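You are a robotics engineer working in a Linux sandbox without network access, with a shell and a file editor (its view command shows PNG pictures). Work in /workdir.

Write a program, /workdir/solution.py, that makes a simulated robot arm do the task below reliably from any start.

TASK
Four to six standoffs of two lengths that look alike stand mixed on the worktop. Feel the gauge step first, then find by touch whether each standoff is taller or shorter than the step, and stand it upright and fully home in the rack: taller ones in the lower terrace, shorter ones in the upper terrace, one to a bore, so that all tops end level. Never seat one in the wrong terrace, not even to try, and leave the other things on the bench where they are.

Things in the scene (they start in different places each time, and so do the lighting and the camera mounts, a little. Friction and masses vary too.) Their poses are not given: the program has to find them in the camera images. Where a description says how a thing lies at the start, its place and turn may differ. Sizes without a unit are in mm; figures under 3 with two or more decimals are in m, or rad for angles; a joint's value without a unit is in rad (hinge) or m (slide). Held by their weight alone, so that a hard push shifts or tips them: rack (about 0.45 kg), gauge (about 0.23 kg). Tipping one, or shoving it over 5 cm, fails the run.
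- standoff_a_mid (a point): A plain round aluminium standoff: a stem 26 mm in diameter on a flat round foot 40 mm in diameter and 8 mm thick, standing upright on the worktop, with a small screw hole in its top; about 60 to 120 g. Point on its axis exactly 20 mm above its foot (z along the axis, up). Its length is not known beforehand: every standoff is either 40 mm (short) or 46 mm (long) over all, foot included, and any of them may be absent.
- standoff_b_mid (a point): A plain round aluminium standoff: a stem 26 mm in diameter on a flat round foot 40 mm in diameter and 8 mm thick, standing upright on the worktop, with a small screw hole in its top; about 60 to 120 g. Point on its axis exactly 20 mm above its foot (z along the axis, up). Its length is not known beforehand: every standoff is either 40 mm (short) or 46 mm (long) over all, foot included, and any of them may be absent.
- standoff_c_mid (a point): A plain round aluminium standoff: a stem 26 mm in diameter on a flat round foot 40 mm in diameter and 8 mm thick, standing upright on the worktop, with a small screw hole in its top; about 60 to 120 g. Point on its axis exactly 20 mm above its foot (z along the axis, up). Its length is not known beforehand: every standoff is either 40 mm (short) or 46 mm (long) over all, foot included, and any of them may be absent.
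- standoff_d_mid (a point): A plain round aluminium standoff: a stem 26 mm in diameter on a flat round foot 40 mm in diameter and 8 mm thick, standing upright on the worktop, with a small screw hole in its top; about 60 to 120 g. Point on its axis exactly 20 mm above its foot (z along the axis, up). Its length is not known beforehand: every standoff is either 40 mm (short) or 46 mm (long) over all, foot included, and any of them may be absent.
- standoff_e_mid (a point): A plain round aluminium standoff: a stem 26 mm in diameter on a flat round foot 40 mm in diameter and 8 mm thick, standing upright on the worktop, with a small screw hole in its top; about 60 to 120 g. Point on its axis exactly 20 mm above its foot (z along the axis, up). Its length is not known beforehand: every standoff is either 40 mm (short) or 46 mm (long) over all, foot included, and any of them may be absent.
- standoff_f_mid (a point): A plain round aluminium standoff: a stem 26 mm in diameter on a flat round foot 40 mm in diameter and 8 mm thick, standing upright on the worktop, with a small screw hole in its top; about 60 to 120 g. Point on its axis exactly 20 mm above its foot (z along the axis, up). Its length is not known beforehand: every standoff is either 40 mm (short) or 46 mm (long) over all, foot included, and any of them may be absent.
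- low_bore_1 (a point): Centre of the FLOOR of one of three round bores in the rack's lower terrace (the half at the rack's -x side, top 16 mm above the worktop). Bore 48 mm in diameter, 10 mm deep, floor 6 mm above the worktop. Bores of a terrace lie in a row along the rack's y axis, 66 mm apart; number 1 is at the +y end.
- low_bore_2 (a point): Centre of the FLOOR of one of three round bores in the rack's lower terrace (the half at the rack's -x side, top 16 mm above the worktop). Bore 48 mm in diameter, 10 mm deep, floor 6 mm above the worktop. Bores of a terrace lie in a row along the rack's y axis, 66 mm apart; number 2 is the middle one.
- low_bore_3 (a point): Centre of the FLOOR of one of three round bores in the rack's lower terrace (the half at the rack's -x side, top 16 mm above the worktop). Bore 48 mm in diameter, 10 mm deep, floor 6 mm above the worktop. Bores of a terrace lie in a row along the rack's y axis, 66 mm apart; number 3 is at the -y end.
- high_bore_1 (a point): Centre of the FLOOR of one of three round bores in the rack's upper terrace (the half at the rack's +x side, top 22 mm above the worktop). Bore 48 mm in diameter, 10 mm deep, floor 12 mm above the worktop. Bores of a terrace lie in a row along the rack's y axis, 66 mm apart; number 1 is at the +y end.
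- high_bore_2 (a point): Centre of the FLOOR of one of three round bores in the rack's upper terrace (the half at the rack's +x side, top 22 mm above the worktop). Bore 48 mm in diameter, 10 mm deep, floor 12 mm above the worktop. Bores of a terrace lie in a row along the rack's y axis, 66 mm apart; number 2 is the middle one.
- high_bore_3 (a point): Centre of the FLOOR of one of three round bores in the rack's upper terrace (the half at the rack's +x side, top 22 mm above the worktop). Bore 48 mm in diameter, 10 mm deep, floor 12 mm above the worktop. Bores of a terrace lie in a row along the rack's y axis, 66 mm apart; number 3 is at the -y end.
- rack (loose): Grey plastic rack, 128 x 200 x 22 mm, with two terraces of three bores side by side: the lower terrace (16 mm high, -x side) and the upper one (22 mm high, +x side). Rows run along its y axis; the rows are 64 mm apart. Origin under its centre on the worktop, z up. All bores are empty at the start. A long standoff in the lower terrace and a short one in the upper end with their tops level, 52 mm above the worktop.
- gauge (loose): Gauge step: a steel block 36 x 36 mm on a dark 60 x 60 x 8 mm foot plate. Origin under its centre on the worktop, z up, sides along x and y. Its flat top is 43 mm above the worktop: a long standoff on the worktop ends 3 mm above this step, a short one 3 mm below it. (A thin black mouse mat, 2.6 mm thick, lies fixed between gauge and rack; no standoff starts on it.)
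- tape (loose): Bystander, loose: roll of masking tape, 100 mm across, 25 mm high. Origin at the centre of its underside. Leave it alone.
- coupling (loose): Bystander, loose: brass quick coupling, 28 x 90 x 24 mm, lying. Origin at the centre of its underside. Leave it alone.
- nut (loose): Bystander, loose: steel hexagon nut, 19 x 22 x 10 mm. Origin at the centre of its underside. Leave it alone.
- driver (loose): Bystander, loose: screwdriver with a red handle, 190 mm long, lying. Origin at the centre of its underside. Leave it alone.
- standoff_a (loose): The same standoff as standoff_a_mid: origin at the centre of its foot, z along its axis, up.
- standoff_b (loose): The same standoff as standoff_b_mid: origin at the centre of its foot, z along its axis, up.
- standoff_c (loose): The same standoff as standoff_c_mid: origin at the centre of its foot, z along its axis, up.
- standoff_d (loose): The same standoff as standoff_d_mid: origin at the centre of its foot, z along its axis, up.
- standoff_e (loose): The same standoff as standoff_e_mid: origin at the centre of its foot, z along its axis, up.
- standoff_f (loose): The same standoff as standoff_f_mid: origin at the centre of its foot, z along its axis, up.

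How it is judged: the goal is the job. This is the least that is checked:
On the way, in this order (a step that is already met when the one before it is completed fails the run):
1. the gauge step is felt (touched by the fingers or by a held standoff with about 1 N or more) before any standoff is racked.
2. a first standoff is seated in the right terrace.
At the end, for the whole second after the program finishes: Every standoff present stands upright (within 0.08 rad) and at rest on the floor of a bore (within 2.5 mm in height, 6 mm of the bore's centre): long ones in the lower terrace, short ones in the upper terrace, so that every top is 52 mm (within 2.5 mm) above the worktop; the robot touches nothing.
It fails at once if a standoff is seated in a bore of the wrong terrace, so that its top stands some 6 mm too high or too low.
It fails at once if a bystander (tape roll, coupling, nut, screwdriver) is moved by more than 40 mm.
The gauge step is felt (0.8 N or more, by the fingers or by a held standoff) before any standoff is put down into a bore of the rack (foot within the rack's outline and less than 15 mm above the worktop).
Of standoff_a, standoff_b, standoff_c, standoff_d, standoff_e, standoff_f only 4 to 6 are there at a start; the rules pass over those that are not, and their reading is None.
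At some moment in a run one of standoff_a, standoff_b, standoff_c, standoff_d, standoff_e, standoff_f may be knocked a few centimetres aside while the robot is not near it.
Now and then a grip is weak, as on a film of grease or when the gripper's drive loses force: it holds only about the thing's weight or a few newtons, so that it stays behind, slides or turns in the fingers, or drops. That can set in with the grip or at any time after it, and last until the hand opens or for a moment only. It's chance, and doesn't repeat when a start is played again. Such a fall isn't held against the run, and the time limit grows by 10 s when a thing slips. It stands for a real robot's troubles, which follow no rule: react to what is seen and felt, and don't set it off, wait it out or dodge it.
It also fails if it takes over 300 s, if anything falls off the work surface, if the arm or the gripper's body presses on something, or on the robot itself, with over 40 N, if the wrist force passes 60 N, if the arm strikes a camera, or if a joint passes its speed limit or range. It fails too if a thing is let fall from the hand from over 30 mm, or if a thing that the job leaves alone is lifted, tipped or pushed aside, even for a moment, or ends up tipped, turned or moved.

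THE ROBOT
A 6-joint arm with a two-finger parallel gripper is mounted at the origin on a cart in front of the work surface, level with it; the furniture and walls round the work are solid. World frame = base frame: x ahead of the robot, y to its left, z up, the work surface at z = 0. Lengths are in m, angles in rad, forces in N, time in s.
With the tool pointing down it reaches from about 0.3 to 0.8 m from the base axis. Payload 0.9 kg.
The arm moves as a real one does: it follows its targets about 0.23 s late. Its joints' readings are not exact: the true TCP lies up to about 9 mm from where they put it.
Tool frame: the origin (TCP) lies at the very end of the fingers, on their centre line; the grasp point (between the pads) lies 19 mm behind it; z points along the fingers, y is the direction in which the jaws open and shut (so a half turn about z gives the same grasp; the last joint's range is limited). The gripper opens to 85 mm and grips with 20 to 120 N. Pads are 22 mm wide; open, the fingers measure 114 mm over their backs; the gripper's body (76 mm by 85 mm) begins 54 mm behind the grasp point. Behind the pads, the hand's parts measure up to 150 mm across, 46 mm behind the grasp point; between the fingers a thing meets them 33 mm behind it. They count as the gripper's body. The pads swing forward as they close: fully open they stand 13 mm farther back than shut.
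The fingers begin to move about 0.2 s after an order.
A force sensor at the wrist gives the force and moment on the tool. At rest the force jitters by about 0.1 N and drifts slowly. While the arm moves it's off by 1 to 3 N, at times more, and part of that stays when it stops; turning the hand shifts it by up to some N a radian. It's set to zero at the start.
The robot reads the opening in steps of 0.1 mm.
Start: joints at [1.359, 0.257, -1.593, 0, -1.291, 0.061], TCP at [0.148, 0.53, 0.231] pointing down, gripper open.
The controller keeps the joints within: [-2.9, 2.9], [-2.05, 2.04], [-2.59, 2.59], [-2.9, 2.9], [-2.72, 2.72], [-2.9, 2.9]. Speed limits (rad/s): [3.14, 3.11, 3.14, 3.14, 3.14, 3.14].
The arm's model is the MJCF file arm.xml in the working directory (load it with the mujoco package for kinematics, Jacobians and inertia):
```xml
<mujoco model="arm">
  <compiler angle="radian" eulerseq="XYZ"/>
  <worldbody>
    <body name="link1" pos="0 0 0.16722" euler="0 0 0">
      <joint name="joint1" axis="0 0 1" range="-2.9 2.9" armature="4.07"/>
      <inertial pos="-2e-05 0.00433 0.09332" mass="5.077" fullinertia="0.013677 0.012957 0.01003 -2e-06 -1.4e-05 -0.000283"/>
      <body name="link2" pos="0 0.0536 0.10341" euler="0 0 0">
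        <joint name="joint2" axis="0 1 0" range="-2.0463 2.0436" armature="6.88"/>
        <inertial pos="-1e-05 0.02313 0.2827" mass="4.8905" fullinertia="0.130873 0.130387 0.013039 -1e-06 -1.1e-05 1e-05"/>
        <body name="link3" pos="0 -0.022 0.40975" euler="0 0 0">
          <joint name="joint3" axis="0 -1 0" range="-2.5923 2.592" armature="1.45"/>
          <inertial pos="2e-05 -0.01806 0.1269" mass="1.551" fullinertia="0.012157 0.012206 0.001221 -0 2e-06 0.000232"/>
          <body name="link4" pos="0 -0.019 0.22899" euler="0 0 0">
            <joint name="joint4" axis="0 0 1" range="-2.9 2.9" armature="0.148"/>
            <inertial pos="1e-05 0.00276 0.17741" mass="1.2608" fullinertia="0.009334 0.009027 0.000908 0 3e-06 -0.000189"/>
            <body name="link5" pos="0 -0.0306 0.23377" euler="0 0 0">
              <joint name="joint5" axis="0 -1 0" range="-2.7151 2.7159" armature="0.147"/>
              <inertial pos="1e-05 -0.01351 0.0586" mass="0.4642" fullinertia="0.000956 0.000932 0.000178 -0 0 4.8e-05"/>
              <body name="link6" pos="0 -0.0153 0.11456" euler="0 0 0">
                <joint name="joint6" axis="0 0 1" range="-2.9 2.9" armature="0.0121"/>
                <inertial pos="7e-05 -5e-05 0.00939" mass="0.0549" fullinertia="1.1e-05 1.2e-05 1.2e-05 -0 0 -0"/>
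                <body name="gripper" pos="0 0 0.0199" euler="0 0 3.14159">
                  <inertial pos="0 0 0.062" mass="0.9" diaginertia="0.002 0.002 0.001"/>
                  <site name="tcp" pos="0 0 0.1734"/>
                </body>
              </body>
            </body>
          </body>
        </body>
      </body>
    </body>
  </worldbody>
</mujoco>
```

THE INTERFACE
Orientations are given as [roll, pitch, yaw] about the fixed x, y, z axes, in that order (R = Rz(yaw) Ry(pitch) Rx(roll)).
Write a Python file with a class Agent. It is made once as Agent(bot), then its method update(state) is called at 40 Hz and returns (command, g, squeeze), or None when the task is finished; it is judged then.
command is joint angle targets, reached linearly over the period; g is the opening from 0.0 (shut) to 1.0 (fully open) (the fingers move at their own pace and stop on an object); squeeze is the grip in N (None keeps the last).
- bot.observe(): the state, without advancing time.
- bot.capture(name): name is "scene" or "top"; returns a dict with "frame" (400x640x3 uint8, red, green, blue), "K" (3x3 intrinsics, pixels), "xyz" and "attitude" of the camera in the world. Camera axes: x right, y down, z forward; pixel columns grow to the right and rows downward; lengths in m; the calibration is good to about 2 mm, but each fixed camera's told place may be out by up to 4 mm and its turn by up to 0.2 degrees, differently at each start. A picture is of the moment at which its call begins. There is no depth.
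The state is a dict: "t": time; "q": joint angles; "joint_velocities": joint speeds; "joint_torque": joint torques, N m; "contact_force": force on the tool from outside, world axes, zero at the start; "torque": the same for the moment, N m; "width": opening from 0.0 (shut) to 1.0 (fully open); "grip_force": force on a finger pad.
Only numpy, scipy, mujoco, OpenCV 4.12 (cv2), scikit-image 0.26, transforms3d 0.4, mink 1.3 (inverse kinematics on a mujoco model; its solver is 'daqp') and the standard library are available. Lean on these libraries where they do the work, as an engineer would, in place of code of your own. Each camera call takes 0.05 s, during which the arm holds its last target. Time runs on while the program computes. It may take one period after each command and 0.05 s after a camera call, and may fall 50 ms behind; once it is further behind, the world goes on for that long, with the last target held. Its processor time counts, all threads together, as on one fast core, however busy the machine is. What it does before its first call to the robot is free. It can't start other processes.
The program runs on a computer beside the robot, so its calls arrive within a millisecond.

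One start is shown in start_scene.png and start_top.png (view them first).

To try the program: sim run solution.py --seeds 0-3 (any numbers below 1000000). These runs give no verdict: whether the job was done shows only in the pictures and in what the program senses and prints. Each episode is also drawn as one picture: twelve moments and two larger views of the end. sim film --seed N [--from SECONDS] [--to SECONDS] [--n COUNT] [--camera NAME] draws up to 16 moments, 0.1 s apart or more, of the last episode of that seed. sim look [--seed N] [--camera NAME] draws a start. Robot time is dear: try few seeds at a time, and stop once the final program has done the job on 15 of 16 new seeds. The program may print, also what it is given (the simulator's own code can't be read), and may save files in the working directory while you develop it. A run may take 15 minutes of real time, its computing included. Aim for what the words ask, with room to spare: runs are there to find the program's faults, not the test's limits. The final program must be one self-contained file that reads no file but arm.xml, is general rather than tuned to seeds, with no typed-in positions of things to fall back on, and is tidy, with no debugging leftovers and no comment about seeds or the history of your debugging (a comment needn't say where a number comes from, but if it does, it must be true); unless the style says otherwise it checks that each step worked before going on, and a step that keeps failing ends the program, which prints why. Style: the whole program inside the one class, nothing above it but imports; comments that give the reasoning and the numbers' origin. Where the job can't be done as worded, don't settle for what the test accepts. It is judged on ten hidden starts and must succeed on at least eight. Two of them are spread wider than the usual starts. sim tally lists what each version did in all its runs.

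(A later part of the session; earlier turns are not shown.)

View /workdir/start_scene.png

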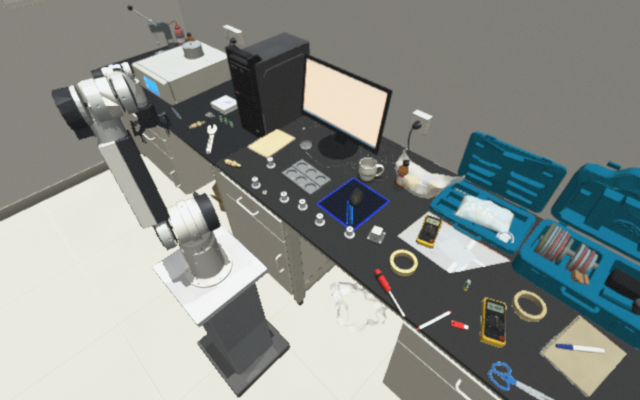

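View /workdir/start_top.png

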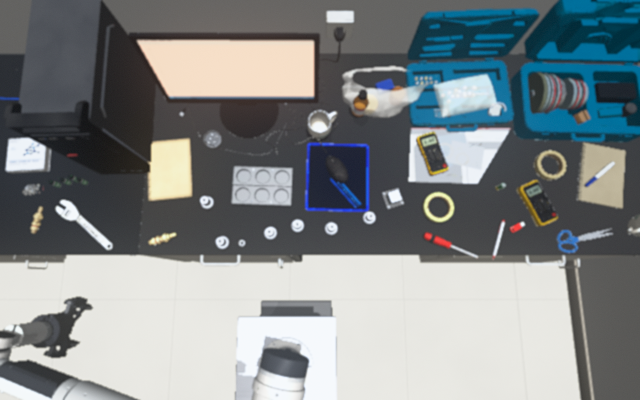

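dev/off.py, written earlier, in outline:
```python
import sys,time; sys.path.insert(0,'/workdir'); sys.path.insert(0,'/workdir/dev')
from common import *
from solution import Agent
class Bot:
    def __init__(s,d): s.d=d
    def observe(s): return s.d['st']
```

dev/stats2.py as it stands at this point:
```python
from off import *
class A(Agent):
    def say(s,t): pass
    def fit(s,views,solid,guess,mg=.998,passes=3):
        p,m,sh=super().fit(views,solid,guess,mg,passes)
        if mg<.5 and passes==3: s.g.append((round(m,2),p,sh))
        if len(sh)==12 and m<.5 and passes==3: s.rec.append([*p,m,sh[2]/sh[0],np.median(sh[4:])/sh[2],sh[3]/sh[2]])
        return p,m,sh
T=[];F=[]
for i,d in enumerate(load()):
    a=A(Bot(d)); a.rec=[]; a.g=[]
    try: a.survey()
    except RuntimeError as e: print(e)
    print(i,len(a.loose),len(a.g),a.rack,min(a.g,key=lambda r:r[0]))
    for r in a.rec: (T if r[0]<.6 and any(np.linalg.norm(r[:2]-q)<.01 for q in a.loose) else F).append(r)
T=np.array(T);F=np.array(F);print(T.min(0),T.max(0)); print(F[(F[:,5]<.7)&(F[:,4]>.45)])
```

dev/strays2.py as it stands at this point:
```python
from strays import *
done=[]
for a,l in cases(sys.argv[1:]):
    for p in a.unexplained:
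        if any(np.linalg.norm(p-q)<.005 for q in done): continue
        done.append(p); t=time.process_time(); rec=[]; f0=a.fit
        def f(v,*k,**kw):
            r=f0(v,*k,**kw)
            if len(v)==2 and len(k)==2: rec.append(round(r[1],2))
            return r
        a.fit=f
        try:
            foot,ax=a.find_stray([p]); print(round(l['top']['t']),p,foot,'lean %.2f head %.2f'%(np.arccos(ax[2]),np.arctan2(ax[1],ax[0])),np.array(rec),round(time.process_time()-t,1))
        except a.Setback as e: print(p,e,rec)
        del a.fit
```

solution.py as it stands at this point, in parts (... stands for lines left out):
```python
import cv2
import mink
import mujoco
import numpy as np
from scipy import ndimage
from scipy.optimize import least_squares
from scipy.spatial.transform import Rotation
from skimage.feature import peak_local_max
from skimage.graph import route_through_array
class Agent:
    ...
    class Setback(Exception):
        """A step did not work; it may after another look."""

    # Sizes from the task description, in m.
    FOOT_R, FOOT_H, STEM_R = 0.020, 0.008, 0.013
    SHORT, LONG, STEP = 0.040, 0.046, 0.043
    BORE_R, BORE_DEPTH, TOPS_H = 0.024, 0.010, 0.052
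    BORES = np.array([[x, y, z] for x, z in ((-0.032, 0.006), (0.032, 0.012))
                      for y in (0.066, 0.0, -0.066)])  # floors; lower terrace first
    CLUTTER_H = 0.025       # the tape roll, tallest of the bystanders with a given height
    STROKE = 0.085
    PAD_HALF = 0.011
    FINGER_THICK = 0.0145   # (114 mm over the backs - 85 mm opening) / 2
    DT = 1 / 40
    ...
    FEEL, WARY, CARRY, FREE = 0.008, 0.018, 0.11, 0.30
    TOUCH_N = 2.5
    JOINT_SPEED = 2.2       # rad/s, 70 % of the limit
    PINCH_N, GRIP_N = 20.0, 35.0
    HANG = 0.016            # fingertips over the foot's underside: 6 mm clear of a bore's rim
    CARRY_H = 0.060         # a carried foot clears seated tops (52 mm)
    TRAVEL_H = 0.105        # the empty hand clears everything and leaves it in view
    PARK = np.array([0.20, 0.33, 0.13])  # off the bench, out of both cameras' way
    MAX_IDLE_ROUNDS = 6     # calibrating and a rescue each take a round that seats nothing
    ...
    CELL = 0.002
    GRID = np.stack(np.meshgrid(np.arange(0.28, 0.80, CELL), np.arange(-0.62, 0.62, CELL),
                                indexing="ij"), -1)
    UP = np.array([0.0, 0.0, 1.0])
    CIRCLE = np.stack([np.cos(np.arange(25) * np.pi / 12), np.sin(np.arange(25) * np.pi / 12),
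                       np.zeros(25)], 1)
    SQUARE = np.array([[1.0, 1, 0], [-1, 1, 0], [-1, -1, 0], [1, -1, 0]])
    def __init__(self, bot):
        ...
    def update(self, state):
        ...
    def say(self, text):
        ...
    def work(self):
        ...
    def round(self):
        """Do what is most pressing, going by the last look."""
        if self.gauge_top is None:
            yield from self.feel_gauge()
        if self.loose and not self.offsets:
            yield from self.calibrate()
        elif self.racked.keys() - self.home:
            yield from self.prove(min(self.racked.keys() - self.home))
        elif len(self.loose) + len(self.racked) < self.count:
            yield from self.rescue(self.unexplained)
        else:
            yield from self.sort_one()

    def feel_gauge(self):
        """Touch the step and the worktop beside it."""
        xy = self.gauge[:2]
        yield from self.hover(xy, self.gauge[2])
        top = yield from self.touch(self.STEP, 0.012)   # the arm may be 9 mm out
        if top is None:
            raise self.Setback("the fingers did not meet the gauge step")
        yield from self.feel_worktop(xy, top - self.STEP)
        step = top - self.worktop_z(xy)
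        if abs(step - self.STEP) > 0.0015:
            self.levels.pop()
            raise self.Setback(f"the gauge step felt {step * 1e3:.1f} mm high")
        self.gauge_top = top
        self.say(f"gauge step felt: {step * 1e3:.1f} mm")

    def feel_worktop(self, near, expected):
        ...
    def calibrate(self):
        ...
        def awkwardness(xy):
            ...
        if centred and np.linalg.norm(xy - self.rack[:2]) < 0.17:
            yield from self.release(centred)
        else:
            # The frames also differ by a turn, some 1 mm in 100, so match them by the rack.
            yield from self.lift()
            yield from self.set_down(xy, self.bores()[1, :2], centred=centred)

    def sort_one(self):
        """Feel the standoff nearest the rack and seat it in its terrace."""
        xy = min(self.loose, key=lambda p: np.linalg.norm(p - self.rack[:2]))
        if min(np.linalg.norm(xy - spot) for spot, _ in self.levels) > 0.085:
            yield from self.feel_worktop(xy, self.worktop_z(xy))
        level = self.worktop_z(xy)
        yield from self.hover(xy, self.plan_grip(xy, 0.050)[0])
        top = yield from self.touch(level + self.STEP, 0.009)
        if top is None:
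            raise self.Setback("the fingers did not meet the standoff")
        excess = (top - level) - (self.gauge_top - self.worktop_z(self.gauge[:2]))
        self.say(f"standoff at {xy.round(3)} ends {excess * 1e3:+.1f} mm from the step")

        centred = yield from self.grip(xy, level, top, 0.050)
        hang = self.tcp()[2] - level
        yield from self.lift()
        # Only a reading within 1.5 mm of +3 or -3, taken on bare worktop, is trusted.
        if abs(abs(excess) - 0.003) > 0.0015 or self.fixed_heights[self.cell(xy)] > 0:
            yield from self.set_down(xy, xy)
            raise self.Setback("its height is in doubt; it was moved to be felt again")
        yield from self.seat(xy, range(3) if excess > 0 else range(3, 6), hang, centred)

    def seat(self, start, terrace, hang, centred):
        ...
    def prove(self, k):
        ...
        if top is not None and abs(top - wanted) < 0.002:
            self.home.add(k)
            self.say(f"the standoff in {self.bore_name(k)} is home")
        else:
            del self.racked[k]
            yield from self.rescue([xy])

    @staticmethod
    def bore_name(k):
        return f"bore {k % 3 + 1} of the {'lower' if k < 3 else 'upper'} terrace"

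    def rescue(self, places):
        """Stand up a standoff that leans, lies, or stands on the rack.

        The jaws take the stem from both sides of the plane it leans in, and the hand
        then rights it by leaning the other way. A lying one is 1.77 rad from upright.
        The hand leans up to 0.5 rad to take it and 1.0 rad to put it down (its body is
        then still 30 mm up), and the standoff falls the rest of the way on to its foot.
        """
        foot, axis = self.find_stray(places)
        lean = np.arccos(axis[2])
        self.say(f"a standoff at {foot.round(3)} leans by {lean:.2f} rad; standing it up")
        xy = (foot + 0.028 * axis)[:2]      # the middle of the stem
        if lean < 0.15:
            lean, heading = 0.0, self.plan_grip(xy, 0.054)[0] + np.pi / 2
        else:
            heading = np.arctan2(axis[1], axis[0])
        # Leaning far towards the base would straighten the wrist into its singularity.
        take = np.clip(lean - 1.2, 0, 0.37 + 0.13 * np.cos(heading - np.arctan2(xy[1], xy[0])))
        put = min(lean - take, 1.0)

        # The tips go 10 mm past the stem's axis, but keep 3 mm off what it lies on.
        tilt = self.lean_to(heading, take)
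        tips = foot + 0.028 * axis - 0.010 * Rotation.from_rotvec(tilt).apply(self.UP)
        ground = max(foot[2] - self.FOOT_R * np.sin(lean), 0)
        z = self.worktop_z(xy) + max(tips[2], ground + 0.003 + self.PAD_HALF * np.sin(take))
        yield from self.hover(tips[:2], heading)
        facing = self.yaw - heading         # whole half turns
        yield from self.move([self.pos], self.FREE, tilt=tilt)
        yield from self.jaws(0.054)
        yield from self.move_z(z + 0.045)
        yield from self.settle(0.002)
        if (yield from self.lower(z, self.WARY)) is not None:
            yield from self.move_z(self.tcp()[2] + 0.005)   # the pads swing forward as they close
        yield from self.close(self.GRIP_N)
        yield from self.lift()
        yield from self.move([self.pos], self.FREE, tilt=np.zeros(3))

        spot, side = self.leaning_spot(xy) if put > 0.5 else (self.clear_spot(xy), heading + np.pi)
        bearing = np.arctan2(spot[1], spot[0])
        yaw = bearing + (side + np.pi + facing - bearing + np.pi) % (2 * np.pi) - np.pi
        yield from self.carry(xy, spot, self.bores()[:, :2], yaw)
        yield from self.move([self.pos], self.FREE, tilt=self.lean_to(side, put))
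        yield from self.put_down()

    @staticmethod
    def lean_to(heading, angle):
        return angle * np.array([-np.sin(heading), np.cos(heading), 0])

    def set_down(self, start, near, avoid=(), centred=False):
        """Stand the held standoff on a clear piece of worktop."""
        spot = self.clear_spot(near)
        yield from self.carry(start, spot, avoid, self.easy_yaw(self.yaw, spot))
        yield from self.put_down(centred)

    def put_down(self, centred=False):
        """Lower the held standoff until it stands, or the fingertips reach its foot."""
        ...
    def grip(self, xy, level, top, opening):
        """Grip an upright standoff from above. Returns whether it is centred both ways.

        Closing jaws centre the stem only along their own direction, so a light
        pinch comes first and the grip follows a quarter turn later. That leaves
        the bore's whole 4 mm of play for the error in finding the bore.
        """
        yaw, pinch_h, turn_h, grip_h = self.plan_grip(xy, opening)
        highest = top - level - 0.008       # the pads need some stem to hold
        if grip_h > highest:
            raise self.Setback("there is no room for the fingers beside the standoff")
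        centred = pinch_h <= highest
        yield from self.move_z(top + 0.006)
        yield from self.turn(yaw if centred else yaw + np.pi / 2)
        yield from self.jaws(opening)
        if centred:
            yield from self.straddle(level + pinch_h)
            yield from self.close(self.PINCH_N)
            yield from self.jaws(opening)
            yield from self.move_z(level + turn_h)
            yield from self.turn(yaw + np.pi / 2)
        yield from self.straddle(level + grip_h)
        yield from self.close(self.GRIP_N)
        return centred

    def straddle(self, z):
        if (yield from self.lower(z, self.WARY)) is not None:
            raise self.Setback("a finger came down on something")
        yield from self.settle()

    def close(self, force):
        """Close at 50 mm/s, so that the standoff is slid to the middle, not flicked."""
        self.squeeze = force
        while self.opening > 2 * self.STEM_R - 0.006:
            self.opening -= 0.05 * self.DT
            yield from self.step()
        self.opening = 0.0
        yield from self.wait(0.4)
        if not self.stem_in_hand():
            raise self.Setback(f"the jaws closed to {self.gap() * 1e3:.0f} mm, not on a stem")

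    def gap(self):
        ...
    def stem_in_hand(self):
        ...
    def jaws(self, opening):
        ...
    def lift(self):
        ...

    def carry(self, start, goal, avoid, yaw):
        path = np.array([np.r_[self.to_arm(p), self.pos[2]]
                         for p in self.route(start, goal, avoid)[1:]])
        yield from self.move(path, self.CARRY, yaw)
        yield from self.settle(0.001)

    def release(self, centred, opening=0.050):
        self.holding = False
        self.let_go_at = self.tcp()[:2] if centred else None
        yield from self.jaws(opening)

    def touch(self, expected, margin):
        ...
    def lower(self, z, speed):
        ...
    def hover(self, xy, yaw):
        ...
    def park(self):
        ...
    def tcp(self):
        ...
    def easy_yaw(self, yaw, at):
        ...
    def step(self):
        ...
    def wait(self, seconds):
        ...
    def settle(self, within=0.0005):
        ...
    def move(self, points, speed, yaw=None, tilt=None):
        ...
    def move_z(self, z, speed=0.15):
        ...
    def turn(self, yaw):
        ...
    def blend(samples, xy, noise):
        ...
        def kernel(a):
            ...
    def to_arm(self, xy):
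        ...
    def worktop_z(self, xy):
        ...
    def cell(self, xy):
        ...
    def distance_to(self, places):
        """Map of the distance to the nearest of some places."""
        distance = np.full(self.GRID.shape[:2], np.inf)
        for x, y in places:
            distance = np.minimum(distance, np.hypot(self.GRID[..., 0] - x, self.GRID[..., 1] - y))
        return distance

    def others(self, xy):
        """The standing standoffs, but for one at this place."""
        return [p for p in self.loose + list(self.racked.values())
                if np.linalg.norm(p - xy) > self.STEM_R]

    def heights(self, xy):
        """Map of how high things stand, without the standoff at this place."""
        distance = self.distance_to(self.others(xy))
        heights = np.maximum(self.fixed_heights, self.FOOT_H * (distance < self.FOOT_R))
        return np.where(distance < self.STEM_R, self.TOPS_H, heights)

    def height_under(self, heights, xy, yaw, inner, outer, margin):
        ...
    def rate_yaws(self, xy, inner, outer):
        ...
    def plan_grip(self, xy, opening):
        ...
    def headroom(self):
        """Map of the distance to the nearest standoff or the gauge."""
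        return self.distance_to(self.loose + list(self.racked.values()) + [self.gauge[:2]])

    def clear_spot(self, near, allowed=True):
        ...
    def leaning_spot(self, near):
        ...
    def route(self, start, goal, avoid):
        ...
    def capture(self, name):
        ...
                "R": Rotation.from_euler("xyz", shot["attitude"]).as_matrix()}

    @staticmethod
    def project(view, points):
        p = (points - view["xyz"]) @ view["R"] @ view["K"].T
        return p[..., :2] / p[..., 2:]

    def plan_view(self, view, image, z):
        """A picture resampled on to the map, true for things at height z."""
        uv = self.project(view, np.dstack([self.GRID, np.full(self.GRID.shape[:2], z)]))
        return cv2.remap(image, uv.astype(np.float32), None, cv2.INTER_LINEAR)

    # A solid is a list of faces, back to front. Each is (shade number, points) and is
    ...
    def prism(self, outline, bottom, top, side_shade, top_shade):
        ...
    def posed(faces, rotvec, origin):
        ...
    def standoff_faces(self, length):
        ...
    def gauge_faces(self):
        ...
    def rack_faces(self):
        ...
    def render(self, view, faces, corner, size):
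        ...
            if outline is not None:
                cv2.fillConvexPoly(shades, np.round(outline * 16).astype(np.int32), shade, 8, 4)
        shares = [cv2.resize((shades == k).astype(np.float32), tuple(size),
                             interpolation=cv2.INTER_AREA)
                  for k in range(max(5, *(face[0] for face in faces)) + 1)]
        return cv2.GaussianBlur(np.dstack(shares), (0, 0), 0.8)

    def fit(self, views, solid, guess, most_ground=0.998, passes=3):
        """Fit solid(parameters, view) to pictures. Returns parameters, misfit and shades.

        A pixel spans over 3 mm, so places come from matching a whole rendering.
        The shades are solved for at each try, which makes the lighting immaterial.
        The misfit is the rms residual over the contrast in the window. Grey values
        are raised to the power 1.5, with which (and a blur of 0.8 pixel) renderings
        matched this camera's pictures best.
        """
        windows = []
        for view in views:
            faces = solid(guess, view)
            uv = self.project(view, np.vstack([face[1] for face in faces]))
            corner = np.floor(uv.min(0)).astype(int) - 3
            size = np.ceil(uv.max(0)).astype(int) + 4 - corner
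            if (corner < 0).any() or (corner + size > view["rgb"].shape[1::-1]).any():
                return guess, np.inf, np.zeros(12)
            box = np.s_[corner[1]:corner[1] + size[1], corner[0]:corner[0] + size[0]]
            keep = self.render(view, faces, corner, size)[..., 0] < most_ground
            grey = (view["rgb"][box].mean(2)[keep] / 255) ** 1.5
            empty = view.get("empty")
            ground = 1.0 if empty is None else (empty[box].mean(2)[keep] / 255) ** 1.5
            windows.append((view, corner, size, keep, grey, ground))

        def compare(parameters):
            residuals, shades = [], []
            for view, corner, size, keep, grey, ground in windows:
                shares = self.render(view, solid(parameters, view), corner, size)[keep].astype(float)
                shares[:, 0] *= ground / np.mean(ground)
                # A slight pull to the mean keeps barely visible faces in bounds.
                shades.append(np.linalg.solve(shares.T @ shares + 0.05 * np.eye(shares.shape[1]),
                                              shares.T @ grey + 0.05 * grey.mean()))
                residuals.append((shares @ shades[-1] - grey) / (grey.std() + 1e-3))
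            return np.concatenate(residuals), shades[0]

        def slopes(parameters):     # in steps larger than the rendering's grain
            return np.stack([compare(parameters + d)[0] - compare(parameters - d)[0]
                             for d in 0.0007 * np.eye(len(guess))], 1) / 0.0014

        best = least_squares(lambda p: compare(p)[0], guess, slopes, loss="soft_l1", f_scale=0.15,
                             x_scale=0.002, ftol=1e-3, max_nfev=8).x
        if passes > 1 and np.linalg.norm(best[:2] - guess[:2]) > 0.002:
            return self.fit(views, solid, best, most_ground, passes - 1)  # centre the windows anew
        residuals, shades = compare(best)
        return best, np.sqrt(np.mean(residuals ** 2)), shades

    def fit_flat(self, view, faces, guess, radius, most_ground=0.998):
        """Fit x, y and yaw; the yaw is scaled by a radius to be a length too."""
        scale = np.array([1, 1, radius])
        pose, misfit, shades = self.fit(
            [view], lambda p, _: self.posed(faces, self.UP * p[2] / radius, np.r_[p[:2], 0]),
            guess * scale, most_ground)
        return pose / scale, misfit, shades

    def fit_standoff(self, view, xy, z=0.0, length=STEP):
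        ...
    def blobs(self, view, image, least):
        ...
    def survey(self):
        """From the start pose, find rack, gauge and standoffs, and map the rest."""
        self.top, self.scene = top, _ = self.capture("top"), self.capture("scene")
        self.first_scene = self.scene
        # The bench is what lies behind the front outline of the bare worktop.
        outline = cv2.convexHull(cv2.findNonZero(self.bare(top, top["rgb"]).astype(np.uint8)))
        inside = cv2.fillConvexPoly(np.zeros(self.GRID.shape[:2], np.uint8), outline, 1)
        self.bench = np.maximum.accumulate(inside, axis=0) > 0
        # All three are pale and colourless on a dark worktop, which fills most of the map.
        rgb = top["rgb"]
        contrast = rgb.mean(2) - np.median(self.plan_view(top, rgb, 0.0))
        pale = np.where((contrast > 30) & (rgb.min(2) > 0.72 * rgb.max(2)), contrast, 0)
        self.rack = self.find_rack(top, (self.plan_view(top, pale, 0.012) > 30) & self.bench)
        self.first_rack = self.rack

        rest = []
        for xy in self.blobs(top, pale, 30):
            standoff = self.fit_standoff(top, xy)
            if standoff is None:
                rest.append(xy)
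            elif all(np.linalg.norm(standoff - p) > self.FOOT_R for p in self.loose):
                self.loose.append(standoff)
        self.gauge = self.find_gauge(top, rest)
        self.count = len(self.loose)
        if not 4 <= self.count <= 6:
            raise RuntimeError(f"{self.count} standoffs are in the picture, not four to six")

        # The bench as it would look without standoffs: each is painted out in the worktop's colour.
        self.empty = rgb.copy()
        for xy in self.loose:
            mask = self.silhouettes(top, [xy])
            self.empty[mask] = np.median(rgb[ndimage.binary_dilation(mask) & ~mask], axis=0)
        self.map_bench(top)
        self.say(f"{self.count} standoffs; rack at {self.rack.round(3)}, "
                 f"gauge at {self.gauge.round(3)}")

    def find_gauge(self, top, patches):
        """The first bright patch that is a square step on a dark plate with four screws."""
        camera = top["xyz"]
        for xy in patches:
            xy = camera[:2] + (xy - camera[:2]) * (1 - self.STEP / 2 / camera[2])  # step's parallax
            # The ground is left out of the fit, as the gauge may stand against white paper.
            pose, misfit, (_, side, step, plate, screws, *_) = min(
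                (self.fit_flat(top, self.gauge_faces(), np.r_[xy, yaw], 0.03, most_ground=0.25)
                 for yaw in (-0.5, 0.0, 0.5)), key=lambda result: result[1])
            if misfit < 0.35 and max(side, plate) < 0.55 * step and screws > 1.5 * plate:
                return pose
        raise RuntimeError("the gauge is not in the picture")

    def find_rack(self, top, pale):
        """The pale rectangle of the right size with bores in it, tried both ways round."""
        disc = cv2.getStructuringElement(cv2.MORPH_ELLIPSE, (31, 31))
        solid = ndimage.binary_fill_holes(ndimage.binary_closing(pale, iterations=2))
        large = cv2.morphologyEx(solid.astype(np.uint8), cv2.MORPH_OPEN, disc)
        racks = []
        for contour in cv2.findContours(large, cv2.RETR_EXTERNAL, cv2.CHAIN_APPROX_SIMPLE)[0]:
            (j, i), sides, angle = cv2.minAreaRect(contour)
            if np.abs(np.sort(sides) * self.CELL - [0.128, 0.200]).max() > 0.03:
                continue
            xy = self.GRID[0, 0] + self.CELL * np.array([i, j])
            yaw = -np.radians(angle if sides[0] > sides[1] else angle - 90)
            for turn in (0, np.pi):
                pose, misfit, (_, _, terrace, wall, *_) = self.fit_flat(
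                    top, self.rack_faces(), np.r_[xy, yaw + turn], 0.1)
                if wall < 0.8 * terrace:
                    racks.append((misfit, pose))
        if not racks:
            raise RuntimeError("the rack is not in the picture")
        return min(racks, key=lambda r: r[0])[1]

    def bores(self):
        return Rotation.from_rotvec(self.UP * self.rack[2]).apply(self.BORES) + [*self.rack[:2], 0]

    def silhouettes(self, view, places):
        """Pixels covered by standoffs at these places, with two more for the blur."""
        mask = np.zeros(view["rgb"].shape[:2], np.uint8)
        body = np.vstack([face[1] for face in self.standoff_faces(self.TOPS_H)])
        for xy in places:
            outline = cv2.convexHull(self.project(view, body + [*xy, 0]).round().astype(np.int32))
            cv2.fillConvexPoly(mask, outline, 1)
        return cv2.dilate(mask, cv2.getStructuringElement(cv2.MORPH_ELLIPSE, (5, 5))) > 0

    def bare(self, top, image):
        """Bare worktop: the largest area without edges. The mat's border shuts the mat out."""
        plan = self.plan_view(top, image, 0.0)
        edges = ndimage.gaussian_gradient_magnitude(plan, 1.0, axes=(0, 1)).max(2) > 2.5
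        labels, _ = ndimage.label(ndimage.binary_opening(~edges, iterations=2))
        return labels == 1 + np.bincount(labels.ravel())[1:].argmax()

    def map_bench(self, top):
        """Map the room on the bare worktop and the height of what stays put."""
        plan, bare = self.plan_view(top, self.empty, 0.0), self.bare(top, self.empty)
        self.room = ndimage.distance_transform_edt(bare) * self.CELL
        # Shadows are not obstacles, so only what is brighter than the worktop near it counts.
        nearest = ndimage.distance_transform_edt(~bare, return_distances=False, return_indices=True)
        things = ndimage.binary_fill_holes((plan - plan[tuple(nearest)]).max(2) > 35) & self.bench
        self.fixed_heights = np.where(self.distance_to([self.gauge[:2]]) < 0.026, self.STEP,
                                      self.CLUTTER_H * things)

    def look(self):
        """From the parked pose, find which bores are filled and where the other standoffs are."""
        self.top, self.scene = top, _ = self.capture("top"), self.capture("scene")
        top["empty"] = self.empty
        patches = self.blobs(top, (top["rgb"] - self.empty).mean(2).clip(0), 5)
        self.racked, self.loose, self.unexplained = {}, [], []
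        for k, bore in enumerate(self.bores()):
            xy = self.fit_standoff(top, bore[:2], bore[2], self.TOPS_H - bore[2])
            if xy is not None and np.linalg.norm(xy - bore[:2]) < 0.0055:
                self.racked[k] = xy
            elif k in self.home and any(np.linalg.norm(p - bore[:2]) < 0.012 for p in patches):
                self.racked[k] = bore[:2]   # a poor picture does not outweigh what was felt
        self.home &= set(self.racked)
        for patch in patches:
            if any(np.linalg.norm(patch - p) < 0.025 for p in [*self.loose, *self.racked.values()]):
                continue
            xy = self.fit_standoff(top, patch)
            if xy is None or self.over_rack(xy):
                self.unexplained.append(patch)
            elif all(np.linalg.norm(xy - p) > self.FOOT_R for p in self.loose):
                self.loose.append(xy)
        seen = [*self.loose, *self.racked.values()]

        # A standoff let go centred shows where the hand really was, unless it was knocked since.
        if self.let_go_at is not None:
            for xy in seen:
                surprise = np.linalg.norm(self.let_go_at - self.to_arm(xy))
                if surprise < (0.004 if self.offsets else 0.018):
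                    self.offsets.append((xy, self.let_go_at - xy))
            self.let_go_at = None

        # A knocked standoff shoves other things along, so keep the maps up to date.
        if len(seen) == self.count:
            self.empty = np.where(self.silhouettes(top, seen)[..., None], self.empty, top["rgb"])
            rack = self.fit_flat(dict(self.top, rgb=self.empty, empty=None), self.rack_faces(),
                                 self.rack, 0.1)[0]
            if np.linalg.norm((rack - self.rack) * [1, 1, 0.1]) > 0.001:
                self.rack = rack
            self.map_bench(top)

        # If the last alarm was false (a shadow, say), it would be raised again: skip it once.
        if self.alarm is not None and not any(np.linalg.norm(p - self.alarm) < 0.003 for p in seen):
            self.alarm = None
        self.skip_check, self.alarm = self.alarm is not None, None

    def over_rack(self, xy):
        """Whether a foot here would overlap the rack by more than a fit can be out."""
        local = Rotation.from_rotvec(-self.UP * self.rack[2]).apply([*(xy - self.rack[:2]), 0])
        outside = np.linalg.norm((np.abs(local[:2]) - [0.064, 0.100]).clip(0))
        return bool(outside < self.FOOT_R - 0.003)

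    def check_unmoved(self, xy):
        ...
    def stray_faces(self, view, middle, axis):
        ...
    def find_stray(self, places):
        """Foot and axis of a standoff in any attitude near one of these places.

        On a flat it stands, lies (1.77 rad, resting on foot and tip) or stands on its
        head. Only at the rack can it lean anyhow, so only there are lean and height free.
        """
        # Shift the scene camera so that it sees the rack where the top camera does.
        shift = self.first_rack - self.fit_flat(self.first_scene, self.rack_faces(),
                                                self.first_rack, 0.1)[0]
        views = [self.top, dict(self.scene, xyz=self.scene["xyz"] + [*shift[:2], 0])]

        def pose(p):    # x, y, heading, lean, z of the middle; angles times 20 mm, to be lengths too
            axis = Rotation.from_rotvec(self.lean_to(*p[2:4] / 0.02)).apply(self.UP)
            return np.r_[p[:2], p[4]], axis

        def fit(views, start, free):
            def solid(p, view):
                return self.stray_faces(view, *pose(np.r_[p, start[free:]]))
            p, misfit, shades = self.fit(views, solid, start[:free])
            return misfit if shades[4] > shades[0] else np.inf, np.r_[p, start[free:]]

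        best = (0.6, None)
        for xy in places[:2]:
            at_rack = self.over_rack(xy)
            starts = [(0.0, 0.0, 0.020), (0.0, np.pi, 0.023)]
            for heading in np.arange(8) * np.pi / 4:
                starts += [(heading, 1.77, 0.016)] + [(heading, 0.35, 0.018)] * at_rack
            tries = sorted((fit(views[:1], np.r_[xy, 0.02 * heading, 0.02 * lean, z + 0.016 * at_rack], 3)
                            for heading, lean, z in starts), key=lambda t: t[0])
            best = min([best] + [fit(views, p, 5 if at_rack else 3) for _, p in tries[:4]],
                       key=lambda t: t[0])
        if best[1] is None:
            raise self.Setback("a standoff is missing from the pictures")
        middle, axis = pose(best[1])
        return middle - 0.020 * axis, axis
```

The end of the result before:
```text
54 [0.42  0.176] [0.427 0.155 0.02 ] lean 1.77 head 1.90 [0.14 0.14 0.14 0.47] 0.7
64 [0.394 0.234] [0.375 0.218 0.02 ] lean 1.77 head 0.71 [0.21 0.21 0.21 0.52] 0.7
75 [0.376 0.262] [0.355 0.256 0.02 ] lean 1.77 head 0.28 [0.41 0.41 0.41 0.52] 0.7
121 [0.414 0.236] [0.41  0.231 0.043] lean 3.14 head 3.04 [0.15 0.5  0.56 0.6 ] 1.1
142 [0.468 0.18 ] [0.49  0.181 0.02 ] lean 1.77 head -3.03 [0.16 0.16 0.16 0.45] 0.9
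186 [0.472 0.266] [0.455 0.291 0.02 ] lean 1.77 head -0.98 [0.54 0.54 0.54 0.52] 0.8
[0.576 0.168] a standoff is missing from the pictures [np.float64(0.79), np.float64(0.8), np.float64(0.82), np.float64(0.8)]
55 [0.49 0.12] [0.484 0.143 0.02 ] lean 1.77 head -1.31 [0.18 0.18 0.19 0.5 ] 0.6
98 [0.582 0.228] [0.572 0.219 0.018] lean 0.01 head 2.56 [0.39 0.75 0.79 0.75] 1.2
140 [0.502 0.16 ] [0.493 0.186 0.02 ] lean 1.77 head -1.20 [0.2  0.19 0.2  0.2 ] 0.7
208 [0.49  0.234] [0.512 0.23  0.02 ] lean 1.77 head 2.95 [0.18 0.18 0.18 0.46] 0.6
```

```bash
cd /workdir; cp solution.py dev/v1.py; python3 - <<'E'
s=open('solution.py').read()
def rep(a,b,n=1):
    global s
    assert s.count(a)>=1,a
    s=s.replace(a,b)
def between(a,b,new):
    global s
    i=s.index(a); j=s.index(b,i) if b else len(s); s=s[:i]+new+s[j:]

rep("def fit(self, views, solid, guess, most_ground=0.998, passes=3):","def fit(self, views, solid, guess, passes=3):")
between("            keep = self.render(view, faces, corner, size)","            windows.append",'''            keep = self.render(view, faces, corner, size)[..., 0] < 0.998
            grey = (view["rgb"][box].mean(2) / 255) ** 1.5
            if "empty" in view:
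                ground = (view["empty"][box].mean(2) / 255) ** 1.5
            else:   # what is behind the solid is taken to be like the nearest pixel beside it
                ground = grey[self.nearest(~keep)]
''')
rep("windows.append((view, corner, size, keep, grey, ground))","windows.append((view, corner, size, keep, grey[keep], ground[keep]))")
rep("self.fit(views, solid, best, most_ground, passes - 1)","self.fit(views, solid, best, passes - 1)")
rep("def fit_flat(self, view, faces, guess, radius, most_ground=0.998):","def fit_flat(self, view, faces, guess, radius):")
rep("guess * scale, most_ground)","guess * scale)")
rep("            # The ground is left out of the fit, as the gauge may stand against white paper.\n","")
rep(", 0.03, most_ground=0.25)",", 0.03)")
rep("    def plan_view(self",'''    @staticmethod
    def nearest(mask):
        """For each cell, the index of the nearest cell of the mask."""
        return tuple(ndimage.distance_transform_edt(~mask, return_distances=False,
                                                    return_indices=True))

    def plan_view(self''')
between("        nearest = ndimage.distance_transform_edt(~bare","        self.fixed_heights",'''        brighter = (plan - plan[self.nearest(bare)]).max(2) > 35
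        things = ndimage.binary_fill_holes(brighter) & self.bench
''')
between("    def find_rack","    def bores(self)",'''    def find_rack(self, top, pale):
        """Where a rectangle of the rack's size is pale inside and least so just outside.

        It is then fitted both ways round; the step between the terraces tells which is right.
        """
        offsets = np.stack(np.meshgrid(*[np.arange(-66, 67) * self.CELL] * 2, indexing="ij"), -1)
        best = (-np.inf, None)
        for yaw in np.arange(-16, 16) * np.pi / 32:
            local = offsets @ Rotation.from_rotvec(self.UP * yaw).as_matrix()[:2, :2]
            beyond = (np.abs(local) - self.RACK_HALF).max(-1)
            inside, band = beyond < 0, (beyond > 0.002) & (beyond < 0.010)
            score = cv2.filter2D(pale.astype(np.float32), -1,
                                 (inside / inside.sum() - band / band.sum()).astype(np.float32))
            if score.max() > best[0]:
                best = score.max(), np.r_[self.GRID.reshape(-1, 2)[score.argmax()], yaw]
        pose, misfit, (_, _, terrace, wall, *_) = min(
            (self.fit_flat(top, self.rack_faces(), best[1] + [0, 0, turn], 0.1)
             for turn in (0, np.pi)), key=lambda result: result[1])
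        if misfit > 0.6 or wall > 0.8 * terrace:
            raise RuntimeError("the rack is not in the picture")
        return pose

''')
rep("    BORES = np.array","    RACK_HALF = np.array([0.064, 0.100])\n    BORES = np.array")
rep("np.abs(local[:2]) - [0.064, 0.100]","np.abs(local[:2]) - self.RACK_HALF")
between("    def bare(self","    def map_bench",'''    def bare(self, top, image):
        """Bare worktop: the largest area without edges, and any other of its colour over
        100 cm2. That leaves out the mat, which is blue-black and has a bright border."""
        plan = self.plan_view(top, image, 0.0)
        edges = ndimage.gaussian_gradient_magnitude(plan, 1.0, axes=(0, 1)).max(2) > 2.5
        labels, _ = ndimage.label(ndimage.binary_opening(~edges, iterations=2))
        areas = np.bincount(labels.ravel())[1:] * self.CELL ** 2
        worktop = np.median(plan[labels == 1 + areas.argmax()], axis=0)
        bare = np.zeros(labels.shape, bool)
        for label in 1 + np.flatnonzero(areas > 0.01):
            off = np.median(plan[labels == label], axis=0) - worktop
            if abs(off.mean()) < 0.3 * worktop.mean() and np.ptp(off) < 8:
                bare |= labels == label
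        return bare

''')
# scene camera aligned once
rep('''        self.top, self.scene = top, _ = self.capture("top"), self.capture("scene")
        self.first_scene = self.scene
''','''        top, self.scene = self.capture("top"), self.capture("scene")
''')
rep("        self.first_rack = self.rack\n",'''        # The scene camera is shifted so that it sees the rack where the top camera does.
        in_scene = self.fit_flat(self.scene, self.rack_faces(), self.rack, 0.1)[0]
        self.scene_shift = np.r_[(self.rack - in_scene)[:2], 0]
''')
between("        # Shift the scene camera so that it sees the rack where the top camera does.\n        shift","        def pose(p)",'''        views = [self.top, dict(self.scene, xyz=self.scene["xyz"] + self.scene_shift)]

''')
rep('''        self.top, self.scene = top, _ = self.capture("top"), self.capture("scene")
        top["empty"] = self.empty
''','''        picture, self.scene = self.capture("top"), self.capture("scene")
        self.top = top = dict(picture, empty=self.empty)
''')
rep('''            rack = self.fit_flat(dict(self.top, rgb=self.empty, empty=None), self.rack_faces(),
                                 self.rack, 0.1)[0]
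''','''            rack = self.fit_flat(dict(picture, rgb=self.empty), self.rack_faces(), self.rack, 0.1)[0]
''')
rep("        if len(seen) == self.count:\n","        if len(seen) >= self.count:\n            self.unexplained = []\n")
rep("for xy in places[:2]:","for xy in places[:3]:")
# rescue
between("        xy = (foot + 0.028 * axis)[:2]","        # Leaning far towards",'''        # One on its head is taken by the foot; it is only laid down, and stood up next time.
        on_head = lean > 2.6
        middle = foot + (0.008 if on_head else 0.028) * axis
        xy, heading = middle[:2], np.arctan2(axis[1], axis[0])
        if lean < 0.15 or on_head:
            heading = self.plan_grip(xy, 0.056)[0] + np.pi / 2
''')
rep("tips = foot + 0.028 * axis - 0.010","tips = middle - 0.010")
rep("ground = max(foot[2] - self.FOOT_R * np.sin(lean), 0)","ground = 0 if on_head else max(foot[2] - self.FOOT_R * np.sin(lean), 0)")
rep("        yield from self.jaws(0.054)\n        yield from self.move_z(z + 0.045)\n","        yield from self.jaws(0.056)\n        yield from self.move_z(max(z + 0.035, self.TOPS_H + 0.015))\n")
rep('''close
        yield from self.close(self.GRIP_N)''','''close
        yield from self.close(self.GRIP_N, self.FOOT_R if on_head else self.STEM_R)''')
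rep("def close(self, force):","def close(self, force, radius=STEM_R):")
rep("while self.opening > 2 * self.STEM_R - 0.006:","while self.opening > 2 * radius - 0.006:")
between("        if not self.stem_in_hand():","    def jaws",'''        if abs(self.gap() - 2 * radius) > 0.004:
            raise self.Setback(f"the jaws closed to {self.gap() * 1e3:.0f} mm, not on the standoff")

    def gap(self):
        return self.state["width"] * self.STROKE

''')
rep("def release(self, centred, opening=0.050):","def release(self, centred, opening=0.054):")
between("        elif len(self.loose) + len(self.racked) < self.count:","    def feel_gauge",'''        elif len(self.loose) + len(self.racked) == self.count:
            yield from self.sort(min(self.loose, key=lambda p: np.linalg.norm(p - self.rack[:2])))
        else:
            # One is astray. Any that stands in the fingers' way is dealt with first.
            crowding = [p for p in self.loose for q in self.unexplained[:1]
                        if np.linalg.norm(p - q) < 0.060]
            yield from self.sort(crowding[0]) if crowding else self.rescue(self.unexplained)

''')
rep("len(self.loose) + len(self.racked) == self.count:","len(self.loose) + len(self.racked) >= self.count:")
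between("    def sort_one","        if min(np.linalg.norm(xy - spot)",'''    def sort(self, xy):
        """Feel a standoff's height and seat it in its terrace."""
''')
between("    def others(self","    def heights",'''    def standoffs(self):
        return [*self.loose, *self.racked.values(), *self.unexplained]

    def others(self, xy):
        return [p for p in self.standoffs() if np.linalg.norm(p - xy) > self.FOOT_R]

''')
rep("self.distance_to(self.loose + list(self.racked.values()) + [self.gauge[:2]])","self.distance_to([*self.standoffs(), self.gauge[:2]])")
open('solution.py','w').write(s)
E
cat > dev/stats2.py <<'E'
from off import *
import copy
from v1 import Agent as Old
class O(Old):
    def say(s,t): pass
class A(Agent):
    def say(s,t): pass
    def fit(s,views,solid,guess,passes=3):
        p,m,sh=super().fit(views,solid,guess,passes)
        if passes==3 and len(p)==3: (s.g if p[1]<-.25 else s.r).append(round(m,2))
        if len(p)==2 and m<.5 and passes==3: s.rec.append([*p,m,sh[2]/sh[0],np.median(sh[4:])/sh[2],sh[3]/sh[2]])
        return p,m,sh
def paint(d,poly,col,z=0):
    d=copy.deepcopy(d); c=d['top'][0]; m=np.zeros((400*4,640*4),np.uint8)
    cv2.fillConvexPoly(m,((proj(c,np.c_[poly,np.full(len(poly),z)])+.5)*4-.5).round().astype(np.int32),255)
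    m=cv2.GaussianBlur(cv2.resize(m,(640,400),interpolation=cv2.INTER_AREA),(0,0),.8)[...,None]/255
    c['frame']=(c['frame']*(1-m)+m*np.array(col)).astype(np.uint8); return d
T=[];F=[]
for i,d in enumerate(load()):
    o=O(Bot(d)); o.survey()
    a=A(Bot(d)); a.rec=[]; a.g=[]; a.r=[]; t=time.process_time()
    try: a.survey()
    except RuntimeError as e: print(i,e,a.g,a.r); continue
    print(i,'%.1f'%(time.process_time()-t),len(a.loose)-len(o.loose),(a.rack-o.rack)*1e3,(a.gauge-o.gauge)[:2]*1e3,'so %.1f'%(1e3*max(min(np.linalg.norm(p-q) for q in o.loose) for p in a.loose)),np.array(a.g),np.array(a.r),a.scene_shift[:2]*1e3,'room',int((a.room>0).sum()*.04),int((o.room>0).sum()*.04),end=' ')
    for r in a.rec: (T if r[0]<.6 and any(np.linalg.norm(r[:2]-q)<.01 for q in a.loose) else F).append(r)
    c,s=np.cos(a.rack[2]),np.sin(a.rack[2]); poly=np.array([[-.04,.108],[.15,.108],[.15,.24],[-.04,.24]])@np.array([[c,s],[-s,c]])+a.rack[:2]
    d2=paint(paint(d,poly,(240,230,200)),np.array([[.3,-.1],[.52,-.1],[.52,-.105],[.3,-.105]]),(120,30,30)); d2=paint(d2,np.array([[.7,-.1],[.85,-.1],[.85,-.11],[.7,-.11]]),(120,30,30))
    b=A(Bot(d2)); b.rec=[]; b.g=[]; b.r=[]
    try: b.survey()
    except RuntimeError as e: print('|',e,end='')
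    print('| doctored',(b.rack-a.rack)*1e3,np.array(b.r[:2]),len(b.loose)-len(a.loose))
T=np.array(T);F=np.array(F);print(T.min(0),T.max(0)); print(F[(F[:,5]<.7)&(F[:,4]>.45)])
E
OMP_NUM_THREADS=1 python3 dev/stats2.py & OMP_NUM_THREADS=1 python3 dev/strays2.py data/run_17992241666* data/run_17992241668* > /tmp/s2.txt; wait; cat /tmp/s2.txt
```

```text
0 1.5 0 [ 0.018 -0.038 -0.211] [ 0.058 -0.325] so 0.1 [0.13 0.13 0.13] [0.15 0.24 0.2 ] [-5.185  3.313] room 3021 3021 | the rack is not in the picture54 [0.42  0.176] [0.427 0.155 0.02 ] lean 1.77 head 1.89 [0.14 0.14 0.13 0.46] 0.9
64 [0.394 0.234] [0.375 0.218 0.02 ] lean 1.77 head 0.71 [0.21 0.21 0.21 0.53] 0.5
75 [0.376 0.262] [0.355 0.255 0.02 ] lean 1.77 head 0.29 [0.31 0.31 0.31 0.45] 0.6
121 [0.414 0.236] [0.411 0.231 0.043] lean 3.14 head -0.06 [0.15 0.48 0.47 0.51] 0.5
142 [0.468 0.18 ] [0.49  0.181 0.02 ] lean 1.77 head -3.03 [0.16 0.16 0.16 0.41] 0.6
186 [0.472 0.266] [0.456 0.291 0.02 ] lean 1.77 head -0.99 [0.33 0.33 0.33 0.33] 0.7
[0.576 0.168] a standoff is missing from the pictures [np.float64(0.75), np.float64(0.8), np.float64(0.81), np.float64(0.78)]
55 [0.49 0.12] [0.484 0.143 0.02 ] lean 1.77 head -1.30 [0.18 0.18 0.2  0.48] 0.6
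98 [0.582 0.228] [0.571 0.219 0.018] lean 0.00 head -2.73 [0.42 0.58 0.73 0.72] 1.1
140 [0.502 0.16 ] [0.492 0.186 0.02 ] lean 1.77 head -1.19 [0.19 0.2  0.2  0.2 ] 0.7
208 [0.49  0.234] [0.512 0.23  0.02 ] lean 1.77 head 2.95 [0.18 0.19 0.19 0.43] 0.6
Traceback (most recent call last):
  File "/workdir/dev/stats2.py", line 31, in <module>
    print('| doctored',(b.rack-a.rack)*1e3,np.array(b.r[:2]),len(b.loose)-len(a.loose))
                        ^^^^^^
AttributeError: 'A' object has no attribute 'rack'. Did you mean: 'racked'?
```

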